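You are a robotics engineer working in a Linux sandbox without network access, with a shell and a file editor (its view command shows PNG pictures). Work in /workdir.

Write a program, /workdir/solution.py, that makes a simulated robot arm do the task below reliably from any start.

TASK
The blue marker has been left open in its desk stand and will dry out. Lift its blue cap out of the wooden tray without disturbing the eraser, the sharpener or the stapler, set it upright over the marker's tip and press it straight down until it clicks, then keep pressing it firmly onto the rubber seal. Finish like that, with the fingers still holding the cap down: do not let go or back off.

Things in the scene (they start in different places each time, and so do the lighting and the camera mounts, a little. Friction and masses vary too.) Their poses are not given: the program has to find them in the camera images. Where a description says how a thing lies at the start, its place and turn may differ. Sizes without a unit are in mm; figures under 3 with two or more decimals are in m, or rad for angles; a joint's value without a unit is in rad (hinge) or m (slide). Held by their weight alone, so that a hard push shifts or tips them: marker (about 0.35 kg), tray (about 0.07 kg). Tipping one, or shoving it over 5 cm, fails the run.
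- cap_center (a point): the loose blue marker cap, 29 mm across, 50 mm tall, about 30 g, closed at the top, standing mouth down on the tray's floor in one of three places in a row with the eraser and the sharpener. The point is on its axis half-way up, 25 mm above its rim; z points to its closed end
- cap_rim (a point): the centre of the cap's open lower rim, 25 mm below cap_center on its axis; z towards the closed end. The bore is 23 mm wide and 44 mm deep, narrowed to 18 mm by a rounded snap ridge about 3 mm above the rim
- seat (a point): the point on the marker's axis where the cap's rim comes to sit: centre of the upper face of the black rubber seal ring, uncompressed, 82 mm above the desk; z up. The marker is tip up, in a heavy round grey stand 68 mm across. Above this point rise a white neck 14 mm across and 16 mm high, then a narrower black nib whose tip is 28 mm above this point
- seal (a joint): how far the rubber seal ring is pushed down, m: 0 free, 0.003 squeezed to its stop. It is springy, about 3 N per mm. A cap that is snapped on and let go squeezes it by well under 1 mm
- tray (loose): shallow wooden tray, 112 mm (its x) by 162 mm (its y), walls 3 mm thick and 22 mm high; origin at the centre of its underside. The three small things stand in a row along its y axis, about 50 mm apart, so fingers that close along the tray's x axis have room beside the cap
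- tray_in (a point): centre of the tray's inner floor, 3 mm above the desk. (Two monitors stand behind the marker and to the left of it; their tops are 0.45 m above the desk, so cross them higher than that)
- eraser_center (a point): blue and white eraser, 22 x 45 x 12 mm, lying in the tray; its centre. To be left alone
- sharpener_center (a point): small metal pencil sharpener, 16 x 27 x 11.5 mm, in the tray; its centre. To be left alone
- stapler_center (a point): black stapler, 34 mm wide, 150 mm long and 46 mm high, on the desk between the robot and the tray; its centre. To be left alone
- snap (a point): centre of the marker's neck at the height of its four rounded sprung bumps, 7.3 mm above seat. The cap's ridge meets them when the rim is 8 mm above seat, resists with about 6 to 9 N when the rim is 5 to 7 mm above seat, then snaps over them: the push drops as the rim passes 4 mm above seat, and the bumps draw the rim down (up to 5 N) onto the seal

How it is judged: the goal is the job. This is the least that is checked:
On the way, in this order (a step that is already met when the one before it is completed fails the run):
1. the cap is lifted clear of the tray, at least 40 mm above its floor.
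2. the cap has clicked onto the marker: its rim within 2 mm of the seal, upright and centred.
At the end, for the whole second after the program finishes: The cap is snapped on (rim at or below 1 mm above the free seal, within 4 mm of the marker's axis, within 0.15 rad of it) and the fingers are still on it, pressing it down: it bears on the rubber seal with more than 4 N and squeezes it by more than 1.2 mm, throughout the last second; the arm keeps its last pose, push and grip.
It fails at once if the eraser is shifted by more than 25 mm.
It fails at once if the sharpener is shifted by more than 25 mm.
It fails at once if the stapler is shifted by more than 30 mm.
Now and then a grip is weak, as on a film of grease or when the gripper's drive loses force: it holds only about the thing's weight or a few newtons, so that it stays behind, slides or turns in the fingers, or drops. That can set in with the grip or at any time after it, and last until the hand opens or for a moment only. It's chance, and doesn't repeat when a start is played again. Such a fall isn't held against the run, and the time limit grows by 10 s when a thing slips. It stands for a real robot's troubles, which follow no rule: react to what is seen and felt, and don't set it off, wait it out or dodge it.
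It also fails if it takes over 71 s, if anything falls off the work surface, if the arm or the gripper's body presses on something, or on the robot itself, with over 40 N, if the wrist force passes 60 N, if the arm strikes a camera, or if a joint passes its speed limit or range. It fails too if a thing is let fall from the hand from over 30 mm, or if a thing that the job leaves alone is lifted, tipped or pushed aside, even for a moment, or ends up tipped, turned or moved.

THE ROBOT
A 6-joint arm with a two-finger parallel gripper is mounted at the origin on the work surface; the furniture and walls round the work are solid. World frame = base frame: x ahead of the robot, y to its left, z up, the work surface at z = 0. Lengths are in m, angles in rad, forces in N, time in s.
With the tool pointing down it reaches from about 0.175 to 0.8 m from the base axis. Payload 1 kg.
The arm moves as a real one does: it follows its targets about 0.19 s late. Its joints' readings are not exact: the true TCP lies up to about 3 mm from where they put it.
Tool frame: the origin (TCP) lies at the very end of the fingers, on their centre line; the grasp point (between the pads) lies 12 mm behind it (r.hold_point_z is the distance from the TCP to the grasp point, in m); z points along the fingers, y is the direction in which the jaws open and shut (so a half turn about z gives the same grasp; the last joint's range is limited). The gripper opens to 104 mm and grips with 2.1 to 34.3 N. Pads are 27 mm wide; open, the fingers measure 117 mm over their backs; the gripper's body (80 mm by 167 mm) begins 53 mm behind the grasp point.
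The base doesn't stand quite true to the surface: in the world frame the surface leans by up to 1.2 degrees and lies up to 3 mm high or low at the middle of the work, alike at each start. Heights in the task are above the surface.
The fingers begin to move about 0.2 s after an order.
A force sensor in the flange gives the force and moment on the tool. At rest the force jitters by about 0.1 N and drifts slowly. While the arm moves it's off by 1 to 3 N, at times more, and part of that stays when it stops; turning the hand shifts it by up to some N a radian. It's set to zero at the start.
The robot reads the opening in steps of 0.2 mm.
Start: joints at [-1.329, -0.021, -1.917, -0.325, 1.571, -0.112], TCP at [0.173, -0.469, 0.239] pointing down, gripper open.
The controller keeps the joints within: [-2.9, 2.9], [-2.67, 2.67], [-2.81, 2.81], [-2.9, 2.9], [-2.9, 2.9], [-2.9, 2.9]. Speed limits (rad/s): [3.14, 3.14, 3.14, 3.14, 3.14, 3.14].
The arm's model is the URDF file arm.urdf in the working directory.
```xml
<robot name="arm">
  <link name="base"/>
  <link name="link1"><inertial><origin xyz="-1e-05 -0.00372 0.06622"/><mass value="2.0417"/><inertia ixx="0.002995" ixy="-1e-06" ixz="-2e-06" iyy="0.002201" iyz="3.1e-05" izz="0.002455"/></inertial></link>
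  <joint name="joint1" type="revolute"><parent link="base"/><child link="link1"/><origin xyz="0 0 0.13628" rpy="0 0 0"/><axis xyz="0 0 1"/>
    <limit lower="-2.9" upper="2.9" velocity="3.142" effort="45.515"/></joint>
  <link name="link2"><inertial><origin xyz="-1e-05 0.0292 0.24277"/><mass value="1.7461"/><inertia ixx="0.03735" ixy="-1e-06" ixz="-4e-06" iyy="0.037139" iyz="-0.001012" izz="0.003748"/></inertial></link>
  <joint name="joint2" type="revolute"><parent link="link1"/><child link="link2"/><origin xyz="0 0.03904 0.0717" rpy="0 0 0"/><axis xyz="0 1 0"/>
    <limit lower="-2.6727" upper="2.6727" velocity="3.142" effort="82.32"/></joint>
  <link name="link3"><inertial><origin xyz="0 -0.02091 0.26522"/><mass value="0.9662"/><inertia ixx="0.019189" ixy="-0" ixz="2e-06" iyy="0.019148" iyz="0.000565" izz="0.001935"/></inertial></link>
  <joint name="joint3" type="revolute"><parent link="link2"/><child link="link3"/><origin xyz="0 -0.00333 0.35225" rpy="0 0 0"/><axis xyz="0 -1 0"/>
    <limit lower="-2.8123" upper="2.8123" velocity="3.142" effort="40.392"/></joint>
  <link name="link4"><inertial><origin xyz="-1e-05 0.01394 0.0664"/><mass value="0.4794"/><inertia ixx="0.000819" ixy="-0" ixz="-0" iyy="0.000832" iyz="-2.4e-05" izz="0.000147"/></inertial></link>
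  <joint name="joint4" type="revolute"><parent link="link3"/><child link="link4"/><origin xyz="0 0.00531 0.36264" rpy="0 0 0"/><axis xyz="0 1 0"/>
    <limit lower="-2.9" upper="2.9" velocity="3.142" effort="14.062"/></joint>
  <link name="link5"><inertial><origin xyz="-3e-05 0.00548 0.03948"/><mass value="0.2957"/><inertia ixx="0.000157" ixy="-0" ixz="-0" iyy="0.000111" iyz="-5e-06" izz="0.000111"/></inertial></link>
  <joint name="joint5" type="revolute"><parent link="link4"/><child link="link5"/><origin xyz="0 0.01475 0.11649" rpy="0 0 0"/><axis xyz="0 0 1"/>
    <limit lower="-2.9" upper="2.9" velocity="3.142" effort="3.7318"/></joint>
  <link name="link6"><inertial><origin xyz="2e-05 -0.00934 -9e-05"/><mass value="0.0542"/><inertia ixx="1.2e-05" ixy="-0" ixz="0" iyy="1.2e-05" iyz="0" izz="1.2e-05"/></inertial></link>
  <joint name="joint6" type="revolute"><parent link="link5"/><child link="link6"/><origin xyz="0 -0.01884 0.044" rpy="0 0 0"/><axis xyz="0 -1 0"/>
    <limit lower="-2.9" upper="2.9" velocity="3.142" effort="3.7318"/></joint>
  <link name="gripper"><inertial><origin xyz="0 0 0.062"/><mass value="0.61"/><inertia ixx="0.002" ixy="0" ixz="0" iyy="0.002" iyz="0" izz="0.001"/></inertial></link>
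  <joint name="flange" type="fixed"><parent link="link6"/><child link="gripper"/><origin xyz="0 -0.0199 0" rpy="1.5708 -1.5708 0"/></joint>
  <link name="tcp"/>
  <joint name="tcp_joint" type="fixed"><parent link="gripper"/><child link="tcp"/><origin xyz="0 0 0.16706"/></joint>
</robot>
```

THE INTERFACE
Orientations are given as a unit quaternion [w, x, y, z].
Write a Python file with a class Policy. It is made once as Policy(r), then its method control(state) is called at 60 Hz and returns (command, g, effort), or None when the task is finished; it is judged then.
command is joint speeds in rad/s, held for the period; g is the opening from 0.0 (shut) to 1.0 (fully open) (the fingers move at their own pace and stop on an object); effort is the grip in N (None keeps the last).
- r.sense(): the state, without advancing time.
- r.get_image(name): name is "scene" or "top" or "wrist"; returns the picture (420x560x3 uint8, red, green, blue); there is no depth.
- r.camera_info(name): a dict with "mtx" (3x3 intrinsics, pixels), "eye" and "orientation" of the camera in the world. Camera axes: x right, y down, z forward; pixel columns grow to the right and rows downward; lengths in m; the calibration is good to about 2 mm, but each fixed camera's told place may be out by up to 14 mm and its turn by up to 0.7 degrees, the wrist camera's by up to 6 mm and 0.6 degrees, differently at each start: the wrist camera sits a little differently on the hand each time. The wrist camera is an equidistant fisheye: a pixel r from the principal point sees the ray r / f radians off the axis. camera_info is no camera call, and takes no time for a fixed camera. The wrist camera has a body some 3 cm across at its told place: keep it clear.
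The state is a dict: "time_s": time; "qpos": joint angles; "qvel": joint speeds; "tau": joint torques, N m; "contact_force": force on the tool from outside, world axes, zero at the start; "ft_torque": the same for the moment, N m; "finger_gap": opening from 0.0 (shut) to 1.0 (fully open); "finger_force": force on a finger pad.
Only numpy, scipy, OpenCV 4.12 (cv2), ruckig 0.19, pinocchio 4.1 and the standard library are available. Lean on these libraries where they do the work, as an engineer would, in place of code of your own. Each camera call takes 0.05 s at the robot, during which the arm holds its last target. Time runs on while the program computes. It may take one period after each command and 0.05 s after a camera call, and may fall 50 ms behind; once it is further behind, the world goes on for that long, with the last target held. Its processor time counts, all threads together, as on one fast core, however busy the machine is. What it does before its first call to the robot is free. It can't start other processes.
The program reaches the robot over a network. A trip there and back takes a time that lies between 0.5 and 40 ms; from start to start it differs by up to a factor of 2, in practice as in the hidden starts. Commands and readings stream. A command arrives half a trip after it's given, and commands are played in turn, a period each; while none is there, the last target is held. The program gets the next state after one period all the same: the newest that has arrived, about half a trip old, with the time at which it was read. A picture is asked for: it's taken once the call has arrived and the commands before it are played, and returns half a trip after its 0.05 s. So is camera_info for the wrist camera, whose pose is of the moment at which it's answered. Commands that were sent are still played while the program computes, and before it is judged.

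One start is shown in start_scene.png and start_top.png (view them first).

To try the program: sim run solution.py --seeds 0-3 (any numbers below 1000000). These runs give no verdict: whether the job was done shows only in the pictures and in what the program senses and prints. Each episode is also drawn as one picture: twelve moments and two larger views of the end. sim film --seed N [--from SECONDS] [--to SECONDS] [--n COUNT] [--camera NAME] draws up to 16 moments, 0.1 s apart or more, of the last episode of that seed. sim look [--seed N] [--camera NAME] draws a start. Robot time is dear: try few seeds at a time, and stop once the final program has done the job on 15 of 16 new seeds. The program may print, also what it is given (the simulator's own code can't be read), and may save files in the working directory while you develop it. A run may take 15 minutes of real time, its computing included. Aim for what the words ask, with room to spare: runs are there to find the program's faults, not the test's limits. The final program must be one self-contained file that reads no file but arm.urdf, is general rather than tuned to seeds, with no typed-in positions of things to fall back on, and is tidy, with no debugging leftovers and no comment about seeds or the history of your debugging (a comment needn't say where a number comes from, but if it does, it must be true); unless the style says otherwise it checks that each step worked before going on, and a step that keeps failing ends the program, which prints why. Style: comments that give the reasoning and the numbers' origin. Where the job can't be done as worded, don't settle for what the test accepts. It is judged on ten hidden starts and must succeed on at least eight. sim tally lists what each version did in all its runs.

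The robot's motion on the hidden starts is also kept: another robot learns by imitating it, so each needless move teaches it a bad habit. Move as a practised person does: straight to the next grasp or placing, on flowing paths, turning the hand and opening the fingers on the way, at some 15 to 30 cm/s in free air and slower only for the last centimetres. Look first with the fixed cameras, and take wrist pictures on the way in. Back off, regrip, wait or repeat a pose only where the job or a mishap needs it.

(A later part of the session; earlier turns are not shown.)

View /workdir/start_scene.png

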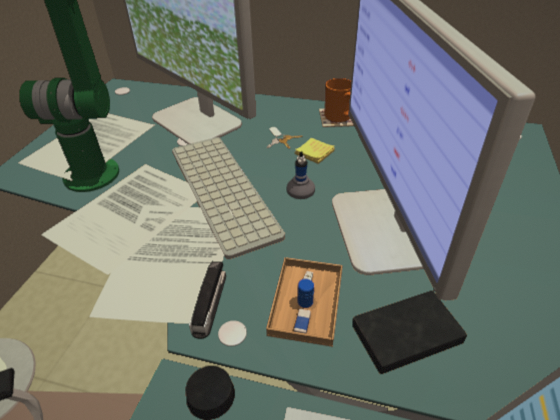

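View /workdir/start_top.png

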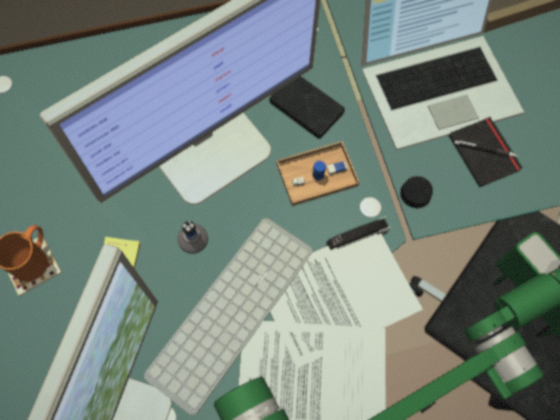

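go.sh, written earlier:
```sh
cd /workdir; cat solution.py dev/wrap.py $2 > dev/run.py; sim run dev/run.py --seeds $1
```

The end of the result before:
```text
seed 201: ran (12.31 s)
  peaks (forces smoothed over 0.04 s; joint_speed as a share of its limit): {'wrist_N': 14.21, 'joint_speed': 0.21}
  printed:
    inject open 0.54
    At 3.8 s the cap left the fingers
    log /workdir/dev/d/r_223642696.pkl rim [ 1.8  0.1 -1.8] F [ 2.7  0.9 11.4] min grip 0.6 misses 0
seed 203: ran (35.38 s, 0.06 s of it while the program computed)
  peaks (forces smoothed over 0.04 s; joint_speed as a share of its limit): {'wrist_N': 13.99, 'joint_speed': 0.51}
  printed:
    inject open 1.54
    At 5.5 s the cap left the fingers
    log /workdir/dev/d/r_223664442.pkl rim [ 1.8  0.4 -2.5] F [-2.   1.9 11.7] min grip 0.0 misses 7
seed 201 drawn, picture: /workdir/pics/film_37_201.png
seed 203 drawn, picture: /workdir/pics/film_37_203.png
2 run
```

```bash
cd /workdir; python - <<'E'
import ast,re
s=open('solution.py').read();t=ast.parse(s)
names=set()
for n in ast.walk(t):
    if isinstance(n,(ast.FunctionDef,ast.ClassDef)): names.add(n.name)
    if isinstance(n,ast.Name) and isinstance(n.ctx,ast.Store): names.add(n.id)
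    if isinstance(n,ast.Attribute) and isinstance(n.ctx,ast.Store): names.add(n.attr)
    if isinstance(n,ast.alias): names.add((n.asname or n.name).split('.')[0])
print([n for n in names if len(re.findall(r'\b'+n+r'\b',s))<2])
print([i+1 for i,l in enumerate(s.splitlines()) if len(l)>120], re.findall(r'(?i)seed|debug|todo',s))
E
sh dev/go.sh 1000-1003
```

```text
['Policy', 'control', 'max_jerk', 'max_velocity', 'synchronization']
[] []
seed 1000: ran (9.87 s)
  peaks (forces smoothed over 0.04 s; joint_speed as a share of its limit): {'wrist_N': 13.42, 'joint_speed': 0.2}
  printed:
    log /workdir/dev/d/r_223704280.pkl rim [ 1.3  0.6 -2.6] F [ 2.9 -1.8  7.9] min grip 30.0 misses 0
seed 1001: ran (9.99 s)
  peaks (forces smoothed over 0.04 s; joint_speed as a share of its limit): {'wrist_N': 13.75, 'joint_speed': 0.21}
  printed:
    log /workdir/dev/d/r_223716603.pkl rim [ 1.4 -0.2 -3.4] F [ 3.   0.  11.9] min grip 30.0 misses 0
seed 1002: ran (10.16 s)
  peaks (forces smoothed over 0.04 s; joint_speed as a share of its limit): {'wrist_N': 14.01, 'joint_speed': 0.24}
  printed:
    log /workdir/dev/d/r_223711405.pkl rim [ 1.3 -0.  -3.2] F [1.6 2.2 9.3] min grip 30.0 misses 0
seed 1003: ran (12.27 s)
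  peaks (forces smoothed over 0.04 s; joint_speed as a share of its limit): {'wrist_N': 13.22, 'joint_speed': 0.2}
  printed:
    At 3.8 s the cap left the fingers
    log /workdir/dev/d/r_223719613.pkl rim [ 1.5  0.4 -2.6] F [ 3.1 -2.1  8.8] min grip 0.0 misses 0
seed 1000 drawn, picture: /workdir/pics/film_41_1000.png
seed 1001 drawn, picture: /workdir/pics/film_41_1001.png
seed 1002 drawn, picture: /workdir/pics/film_41_1002.png
seed 1003 drawn, picture: /workdir/pics/film_41_1003.png
4 run
```

```bash
cd /workdir/dev; python show.py d/r_223704280.pkl 6 0 | cut -c1-130; python show.py d/r_223719613.pkl 3 2.8 | cut -c1-130 | sed -n '12,60p'
```

View /workdir/pics/film_41_1003.png

```text
0 0.12 v0.00 fingers True 1.0 [  71.8  -23.8 -145.6] [-15.9  -0. ] [0.6 0.8 0.5 3.8 4.7] 8
1 1.74 v0.29 cap True 1.0 [ 572.3 -211.2    1.9] [-0.3  0.1] [ 1.7  1.5  1.3 10.9  7.8] 8
2 2.13 v0.24 cap True 1.0 [ 571.6 -211.4    2.6] [-0.3  0.1] [0.7 0.9 1.  9.7 5.6] 7
3 2.58 v0.13 cap True 0.99 [ 570.8 -212.1    4.2] [-0.3 -0.2] [0.3 0.6 0.6 8.3 4.6] 5
4 4.78 v0.24 cap True 0.82 [19.1  0.1 20. ] [-28.2   0. ] [ 0.3  0.1  0.5  3.  12.4] 6
4 4.78 v0.24 marker True 0.91 [513.1 110.    4.4] [-0.   0.1] [ 0.7  1.8  1.6 10.9  6.2] 8
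5 5.12 v0.14 cap True 0.96 [19.2  0.  19.8] [-28.1   0. ] [ 0.2  0.1  0.4  2.9 11.8] 3
5 5.12 v0.14 marker True 0.96 [513.3 109.1   4.1] [-0.  -0.3] [0.6 1.  1.2 5.9 4.3] 8
6 5.7 v0.06 cap True 1.0 [19.2  0.  19.7] [-28.   0.] [ 0.2  0.1  0.4  2.9 11.3] 4
6 5.7 v0.06 marker True 0.94 [513.6 107.6   4.4] [ 0.  -0.4] [0.5 0.5 0.9 4.4 3.5] 8
7 8.57 v0.01 cap True 0.89 [19.3 -0.  19.6] [-28.   0.] [ 0.2  0.1  0.4  2.9 11. ] 3
0.22 [ 177.4 -464.6  234.3] [-4.7 -2.3  1.6] rim nan [-0.1  0.1 -0.1] gap 104.0 ff 0.0
0.32 [ 189.7 -452.9  227. ] [-17.3 -13.4   8.4] rim nan [-1.3 -0.8 -0.1] gap 104.0 ff 0.0
0.42 [ 209.9 -439.8  219.8] [-30.6 -21.3  12.6] rim nan [-0.  -1.   0.3] gap 104.0 ff 0.0
0.52 [ 234.9 -426.6  212.6] [-42.3 -25.3  14.7] rim nan [ 0.5 -1.4 -0.1] gap 104.0 ff 0.0
0.62 [ 259.9 -413.4  205.4] [-48.1 -26.1  14. ] rim nan [-0.4 -1.7 -1.4] gap 104.0 ff 0.0
0.72 [ 284.9 -400.3  198.2] [-50.4 -26.7  14.1] rim nan [-0.8 -1.  -0.9] gap 104.0 ff 0.0
0.82 [ 309.9 -387.1  191. ] [-51.2 -27.1  14.2] rim nan [-1.3 -0.9  1. ] gap 104.0 ff 0.0
0.92 [ 334.9 -373.9  183.8] [-51.6 -27.2  14.3] rim nan [ 0.9 -3.4 -1. ] gap 104.0 ff 0.0
1.02 [ 359.9 -360.8  176.5] [-51.7 -27.4  14.4] rim nan [ 0.9 -2.6 -1.2] gap 104.0 ff 0.0
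1.12 [ 384.9 -347.6  169.3] [-51.8 -27.4  14.5] rim nan [ 0.3 -2.  -0.9] gap 104.0 ff 0.0
1.22 [ 409.9 -334.5  162.1] [-51.7 -27.4  14.6] rim nan [-1.  -1.4 -1.2] gap 104.0 ff 0.0
1.32 [ 434.9 -321.3  154.9] [-51.7 -27.4  14.6] rim nan [-0.2 -2.5 -0.6] gap 104.0 ff 0.0
1.42 [ 459.9 -308.1  147.7] [-51.6 -27.3  14.7] rim nan [ 0.4 -3.9 -0.3] gap 104.0 ff 0.0
1.52 [ 484.9 -295.   140.5] [-51.6 -27.2  14.8] rim nan [-0.2 -1.4  0.2] gap 104.0 ff 0.0
1.62 [ 509.9 -281.8  133.2] [-51.5 -27.2  14.8] rim nan [-0.2 -4.   0.6] gap 104.0 ff 0.0
1.77 [ 534.3 -269.1  125.5] [-37.1 -18.7  11.4] rim nan [ 1.1 -4.6 -2.2] gap 104.0 ff 0.0
1.88 [ 552.4 -257.9  111.3] [-36.5 -19.6  20. ] rim nan [ 0.3 -4.7 -1.2] gap 104.0 ff 0.0
1.98 [ 562.5 -246.7   92. ] [-28.9 -21.6  31. ] rim nan [ 0.4 -4.6  0.9] gap 101.9 ff 0.0
2.08 [ 569.1 -235.8   78.7] [-20.3 -21.6  30.4] rim nan [ 0.3 -6.4 -0.5] gap 79.6 ff 0.0
2.23 [ 571.4 -226.1   69. ] [ -8.6 -14.8  18.4] rim nan [ 0.1 -4.1 -1.3] gap 53.3 ff 0.0
2.33 [ 570.8 -216.1   59. ] [ -2.1 -18.3  20.4] rim nan [ 0.  -4.8 -1.5] gap 52.2 ff 0.0
2.43 [ 570.8 -207.5   49. ] [  0.  -19.1  21.3] rim nan [ 0.2 -4.9 -1.4] gap 52.0 ff 0.0
2.59 [ 570.6 -205.9   39.2] [ 0.7 -7.2 15. ] rim nan [ 0.1 -4.5 -1.4] gap 52.0 ff 0.0
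2.69 [ 570.  -206.5   33.9] [ 1.4 -1.9 12.6] rim nan [ 0.3 -5.2 -1.2] gap 52.0 ff 0.0
2.79 [ 570.  -206.5   32.2] [ 0.9 -0.7  7.9] rim nan [ 1.3 -4.2 -0.9] gap 52.0 ff 0.0
2.89 [ 570.  -206.5   32.2] [ 0.4 -0.3  3.3] rim nan [ 0.4 -4.6 -1.1] gap 52.0 ff 0.0
2.99 [ 570.  -206.5   32.2] [ 0.3 -0.2  1.3] rim nan [-0.1 -3.9 -1.1] gap 52.0 ff 0.0
3.09 [ 570.  -206.5   32.2] [ 0.3 -0.2  0.6] rim nan [ 0.5 -4.3 -0.8] gap 36.4 ff 0.0
3.19 [ 570.  -206.5   34.2] [ 0.4 -0.2 -1.5] rim -77.8 [-0.2 -4.1 -0.4] gap 29.0 ff 30.0
3.29 [ 570.  -206.5   43.8] [  0.4  -0.2 -11.1] rim -77.8 [ 0.6 -4.5 -0.3] gap 29.0 ff 30.0
3.39 [ 569.9 -206.5   61.4] [ -1.1   0.7 -26.9] rim -76.1 [ 1.  -4.2 -2.5] gap 29.0 ff 30.0
3.49 [ 567.1 -202.2   80.3] [  1.1  -3.2 -36. ] rim -66.2 [-0.7 -5.6 -3.4] gap 29.0 ff 30.0
3.59 [ 563.6 -190.    91.6] [  4.5 -15.3 -30.5] rim -49.4 [ 0.9 -4.9 -3.1] gap 29.0 ff 30.0
3.69 [ 560.1 -169.7   99. ] [  6.1 -32.3 -21.8] rim -33.3 [ 0.3 -5.7 -2.5] gap 29.0 ff 30.0
3.79 [ 556.6 -144.8  106.4] [  7.4 -44.7 -17. ] rim -21.1 [-0.7 -5.  -2.8] gap 29.0 ff 30.0
3.89 [ 553.1 -119.8  113.8] [  7.5 -50.4 -15.7] rim -12.4 [-0.  -5.1 -2.4] gap 29.0 ff 30.0
3.99 [549.6 -94.8 121.2] [  7.8 -52.4 -15.1] rim -4.4 [ 1.6 -5.7 -1.3] gap 29.0 ff 30.0
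4.09 [546.1 -69.8 128.7] [  7.8 -52.9 -15. ] rim 3.1 [ 1.2 -4.  -0.4] gap 29.0 ff 30.0
4.19 [542.6 -44.8 136.1] [  8.1 -52.9 -14.9] rim 10.7 [ 1.7 -3.9 -2.1] gap 29.0 ff 30.0
4.29 [539.1 -19.8 143.5] [  8.3 -52.2 -14.9] rim 18.1 [-0.2 -2.8 -2.7] gap 29.0 ff 30.0
4.39 [535.6   5.2 150.9] [  8.5 -51.  -14.9] rim 25.6 [ 0.1 -3.6 -2.4] gap 29.0 ff 30.0
4.49 [532.1  30.2 158.3] [  8.7 -51.  -14.8] rim 33.1 [ 0.8 -3.8 -1.7] gap 29.0 ff 30.0
4.59 [528.6  54.9 165.8] [  8.8 -50.7 -14.7] rim 40.5 [ 1.2 -3.2 -2. ] gap 29.0 ff 30.0
4.69 [525.1  73.7 173.2] [  8.8 -44.6 -14.7] rim 47.9 [ 0.6 -3.2 -1.4] gap 29.0 ff 30.0
4.86 [521.   88.3 177.6] [  7.4 -26.4  -8.1] rim 56.2 [ 1.2 -3.4 -2.6] gap 29.0 ff 30.0
4.96 [516.9 103.2 177.1] [  8.3 -28.5  -3.5] rim 60.4 [ 0.2 -3.8 -1.4] gap 29.0 ff 30.0
5.06 [512.8 113.7 176.6] [  8.6 -25.3  -0.8] rim 63.6 [ 1.4 -3.4 -2.2] gap 29.0 ff 30.0
5.22 [510.5 116.1 172.3] [ 4.9 -9.4  4.1] rim 63.7 [ 1.6 -2.6 -2.7] gap 29.0 ff 30.0
5.33 [510.5 115.1 166.3] [ 2.5 -2.9  8.9] rim 62.5 [ 1.5 -2.8 -1.5] gap 29.0 ff 30.0
5.42 [510.5 115.1 160.3] [ 1.2 -0.8 11.7] rim 59.4 [ 1.9 -2.3 -1.5] gap 29.0 ff 30.0
5.53 [510.5 115.1 154.3] [ 0.7 -0.3 12.9] rim 54.5 [ 1.6 -3.1 -1.3] gap 29.0 ff 30.0
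5.62 [510.5 115.1 148.3] [ 0.4 -0.2 12.7] rim 48.4 [ 1.  -2.9 -2.1] gap 29.0 ff 30.0
5.78 [511.  113.2 144.8] [-0.3  1.8  7.3] rim 39.1 [ 1.1 -2.2 -2. ] gap 29.0 ff 30.0
5.88 [511.  112.6 141.8] [-0.2  2.3  6.5] rim 35.4 [ 0.4 -2.1 -1.4] gap 29.0 ff 30.0
5.98 [511.  112.2 138.8] [-0.   2.   6.3] rim 32.1 [ 0.5 -2.7 -1.6] gap 29.0 ff 30.0
6.08 [510.9 112.1 135.8] [0.1 1.2 6.2] rim 29.1 [ 1.6 -2.7 -1.5] gap 29.0 ff 30.0
6.18 [510.9 112.3 132.8] [0.3 0.5 6.1] rim 26.0 [ 1.3 -2.5 -1.9] gap 29.0 ff 30.0
6.28 [510.8 112.6 129.8] [ 0.3 -0.1  6.1] rim 23.0 [ 1.3 -2.5 -1.5] gap 29.0 ff 30.0
6.38 [510.7 113.  126.8] [ 0.3 -0.4  6.1] rim 19.9 [ 1.6 -2.1 -1.4] gap 29.0 ff 30.0
6.48 [510.7 113.3 123.8] [ 0.4 -0.8  6.1] rim 16.9 [ 1.9 -2.1 -1.6] gap 29.0 ff 30.0
6.58 [510.6 113.7 122.1] [ 0.4 -1.1  4.7] rim 13.9 [ 1.5 -2.4 -1.1] gap 29.0 ff 30.0
6.68 [510.6 114.  120.6] [ 0.3 -1.3  3.6] rim 11.2 [ 1.6 -2.4 -1.6] gap 29.0 ff 30.0
6.78 [510.6 114.3 119.1] [ 0.3 -1.1  3.2] rim 9.4 [ 1.6 -2.6 -1.3] gap 29.0 ff 30.0
6.88 [510.6 114.2 117.6] [ 0.6 -0.4  3.6] rim 8.3 [-0.7 -2.9  1.1] gap 29.0 ff 30.0
6.98 [510.3 114.1 116.1] [1.7 0.2 4.7] rim 7.9 [-0.9 -3.5  4.2] gap 29.0 ff 30.0
7.08 [509.8 113.7 114.6] [2.9 0.7 5.8] rim 7.5 [-0.3 -3.1  5.6] gap 29.0 ff 30.0
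7.18 [509.  113.4 113.1] [3.9 0.8 6.5] rim 6.7 [-1.3 -2.7  6.6] gap 29.0 ff 30.0
7.28 [508.3 113.1 111.7] [4.2 1.2 6.6] rim 5.3 [ 0.2 -2.7  4.8] gap 29.0 ff 30.0
7.38 [507.9 112.9 110.2] [ 2.1 -0.   3.8] rim 1.2 [ 0.9 -4.4 -3.5] gap 29.0 ff 30.0
7.48 [509.3 113.  108.9] [-0.6  0.5  3. ] rim -1.0 [ 0.4 -2.9  2.3] gap 29.0 ff 30.0
7.58 [510.  113.  107.8] [-0.5  0.6  3.5] rim -1.6 [-0.1 -3.2  4.1] gap 29.0 ff 30.0
7.68 [510.4 112.9 106.9] [-0.2  0.8  3.5] rim -2.6 [-0.7 -2.8  6.4] gap 29.0 ff 30.0
7.78 [510.4 112.7 106.2] [0.8 1.3 4. ] rim -2.7 [-1.1 -2.8  8.1] gap 29.0 ff 30.0
7.88 [510.1 112.5 105.8] [2.1 1.7 4.4] rim -2.7 [-1.8 -3.2  9.8] gap 29.0 ff 30.0
7.98 [509.5 112.2 105.4] [3.1 2.1 4.8] rim -2.7 [-2.1 -3.6 10.8] gap 29.0 ff 30.0
8.08 [508.8 111.8 105.4] [4.  2.4 4.8] rim -2.7 [-2.3 -3.5 10.1] gap 29.0 ff 30.0
8.18 [508.  111.5 105.4] [4.8 2.8 4.8] rim -2.8 [-2.4 -2.9 11.4] gap 29.0 ff 30.0
8.28 [507.2 111.2 105.4] [5.5 3.1 4.8] rim -2.8 [-0.8 -2.6 10.8] gap 29.0 ff 30.0
8.38 [506.5 110.8 105.4] [6.1 3.4 4.9] rim -2.7 [ 1.5 -2.4  8.6] gap 29.0 ff 30.0
8.48 [505.8 110.5 105.2] [6.4 3.7 5.1] rim -2.6 [ 3.2 -1.7  8. ] gap 29.0 ff 30.0
9 8.14 v0.06 cap True 1.0 [18.8 -0.1 20.8] [-27.3   0. ] [ 0.2  0.1  0.4  2.9 12.3] 6
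9 8.14 v0.06 marker True 0.91 [484.3  80.6   5.1] [ 0.3 -1.1] [0.5 0.6 1.  4.8 3.9] 8
10 10.97 v0.01 cap True 0.91 [18.9 -0.2 20.7] [-27.2   0. ] [ 0.2  0.1  0.4  2.9 11.9] 3
2.83 [ 610.1 -240.1   36.1] [ 1.5 -2.5 13.5] rim nan [-0.  -2.3 -1. ] gap 52.0 ff 0.0
2.88 [ 610.1 -240.1   33.9] [ 1.7 -0.9 12.3] rim nan [ 0.6 -2.4  0.1] gap 52.0 ff 0.0
2.92 [ 610.1 -240.1   32.2] [ 1.4 -0.4 10.9] rim nan [ 0.  -2.9  0. ] gap 52.0 ff 0.0
2.98 [ 610.1 -240.1   32. ] [ 1.1 -0.2  8.1] rim nan [ 0.5 -3.4 -0.3] gap 52.0 ff 0.0
3.02 [ 610.1 -240.1   32. ] [0.8 0.1 5.4] rim nan [ 0.6 -2.4 -0.6] gap 52.0 ff 0.0
3.08 [ 610.1 -240.1   32. ] [0.6 0.2 3.4] rim nan [ 0.8 -3.2 -0.1] gap 52.0 ff 0.0
3.12 [ 610.1 -240.1   32. ] [0.5 0.3 2.1] rim nan [ 0.4 -2.8 -0.5] gap 52.0 ff 0.0
3.17 [ 610.1 -240.1   32. ] [0.5 0.4 1.3] rim nan [ 0.1 -3.  -0.1] gap 52.0 ff 0.0
3.23 [ 610.1 -240.1   32. ] [0.5 0.4 0.9] rim nan [ 0.2 -3.1 -0.3] gap 49.9 ff 0.0
3.27 [ 610.1 -240.1   32. ] [0.5 0.4 0.6] rim nan [-0.2 -2.7 -0.4] gap 40.4 ff 0.0
3.33 [ 610.1 -240.1   32. ] [0.5 0.4 0.4] rim -78.0 [-0.2 -3.1 -0.2] gap 28.4 ff 30.3
3.38 [ 610.1 -240.1   33.1] [ 0.6  0.4 -0.7] rim -78.1 [ 0.1 -2.7  0. ] gap 28.2 ff 30.0
3.42 [ 610.1 -240.1   36.3] [ 0.6  0.4 -3.9] rim -78.1 [-0.  -2.9  0.2] gap 28.2 ff 30.0
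3.48 [ 610.1 -240.1   41.4] [ 0.6  0.3 -9. ] rim -78.0 [ 0.1 -2.8  0.1] gap 28.2 ff 30.0
3.52 [ 610.1 -240.1   48.5] [  0.2   0.5 -16.2] rim -78.1 [ 0.7 -3.2  0. ] gap 27.8 ff 7.1
3.58 [ 610.1 -240.1   57.7] [ -0.8   0.9 -24.5] rim -77.3 [ 0.1 -2.5 -1.9] gap 27.8 ff 1.5
3.62 [ 609.6 -239.6   68.2] [ -0.8   0.7 -32. ] rim -74.3 [ 0.8 -2.8 -2. ] gap 27.8 ff 1.0
3.67 [ 607.1 -237.1   77.4] [  1.4  -1.7 -36. ] rim -69.0 [ 1.  -3.4 -3.1] gap 27.8 ff 1.0
3.73 [ 603.1 -232.6   84.7] [  5.5  -6.3 -35.6] rim -61.4 [ 0.9 -3.5 -2.9] gap 27.8 ff 1.0
3.77 [ 599.1 -226.2   90. ] [  9.3 -12.6 -32. ] rim nan [ 0.7 -3.2 -3.2] gap 25.0 ff 0.5
3.83 [ 596.1 -219.2   93.2] [ 10.9 -19.  -26.4] rim nan [ 0.5 -2.9 -2.4] gap 12.2 ff 0.0
3.88 [ 595.2 -213.9   94.5] [  9.9 -23.2 -19. ] rim nan [ 1.3 -3.7 -1.4] gap 4.2 ff 0.0
3.92 [ 596.2 -210.7   93.8] [  6.  -23.7 -11.5] rim nan [ 0.1 -4.  -0.8] gap 1.5 ff 0.0
3.98 [ 599.2 -209.4   91.2] [  0.9 -19.9  -4.1] rim nan [-0.2 -3.4 -1.8] gap 0.6 ff 0.0
4.03 [ 604.1 -210.1   88.9] [ -5.3 -14.2   1. ] rim nan [-0.1 -3.8 -0.4] gap 5.1 ff 0.0
4.08 [ 608.5 -212.9   88.4] [-9.9 -6.8  2.4] rim nan [-0.3 -3.4 -0.9] gap 16.2 ff 0.0
4.12 [ 611.  -217.6   88.4] [-11.    2.    2.1] rim nan [-0.8 -2.4 -1.1] gap 29.3 ff 0.0
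4.17 [ 611.6 -224.3   88.4] [-8.7 12.1  1.8] rim nan [ 0.5 -0.8 -1.1] gap 42.7 ff 0.0
4.22 [ 611.6 -231.8   88.4] [-6.2 18.9  1.2] rim nan [ 0.1 -2.  -0.9] gap 48.8 ff 0.0
4.28 [ 611.5 -239.3   88.4] [-3.8 24.1  0.9] rim nan [ 1.  -2.9 -0.4] gap 50.9 ff 0.0
4.38 [ 611.3 -246.8   87.3] [-0.7 21.4  1.7] rim nan [ 0.4 -2.7  0.2] gap 51.8 ff 0.0
4.43 [ 611.  -254.2   84.7] [ 0.1 24.1  4.1] rim nan [ 0.4 -2.6 -0.1] gap 52.0 ff 0.0
4.48 [ 610.7 -260.5   82. ] [ 0.9 25.3  6.4] rim nan [-0.4 -2.  -0.3] gap 52.0 ff 0.0
4.60 [ 609.4 -264.7   78.1] [ 1.7 15.7  7.5] rim nan [ 0.1 -2.2  0.1] gap 52.0 ff 0.0
4.65 [ 608.4 -266.9   73.2] [ 2.1 12.4 11.1] rim nan [ 0.2 -3.   0.4] gap 52.0 ff 0.0
4.70 [ 608.4 -267.2   68.2] [ 1.3  7.5 14.3] rim nan [-0.8 -3.8 -0.4] gap 52.0 ff 0.0
4.75 [ 608.4 -265.4   63.2] [ 0.8  2.7 16.6] rim nan [ 0.2 -2.8 -0.6] gap 52.0 ff 0.0
4.80 [ 608.4 -261.7   58.2] [ 0.3 -3.1 17.9] rim nan [ 0.3 -2.4 -0.6] gap 52.0 ff 0.0
4.85 [ 608.4 -256.7   53.2] [ 0.4 -9.2 19.1] rim nan [ 0.5 -3.  -0.5] gap 52.0 ff 0.0
4.90 [ 608.4 -251.7   48.2] [  0.7 -14.1  20.4] rim nan [ 1.  -2.3 -0.1] gap 52.0 ff 0.0
4.95 [ 608.4 -246.9   43.2] [  0.5 -17.3  20.7] rim nan [-0.3 -2.8  0.2] gap 52.0 ff 0.0
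5.07 [ 608.3 -243.6   38.7] [  0.2 -11.9  13.5] rim nan [ 0.7 -2.4  0. ] gap 52.0 ff 0.0
5.12 [ 608.3 -242.3   36.1] [ 0.4 -9.4 12.4] rim nan [ 1.  -3.4 -0.3] gap 52.0 ff 0.0
5.17 [ 608.3 -242.2   34.2] [ 1.  -5.7 11.3] rim nan [-0.  -3.6 -0.5] gap 52.0 ff 0.0
5.22 [ 608.3 -242.2   33.5] [ 1.5 -2.2  9. ] rim nan [ 0.8 -2.7 -0.3] gap 52.0 ff 0.0
5.27 [ 608.3 -242.2   33.5] [ 1.2 -0.9  6.1] rim nan [ 0.1 -2.4 -0.8] gap 52.0 ff 0.0
```

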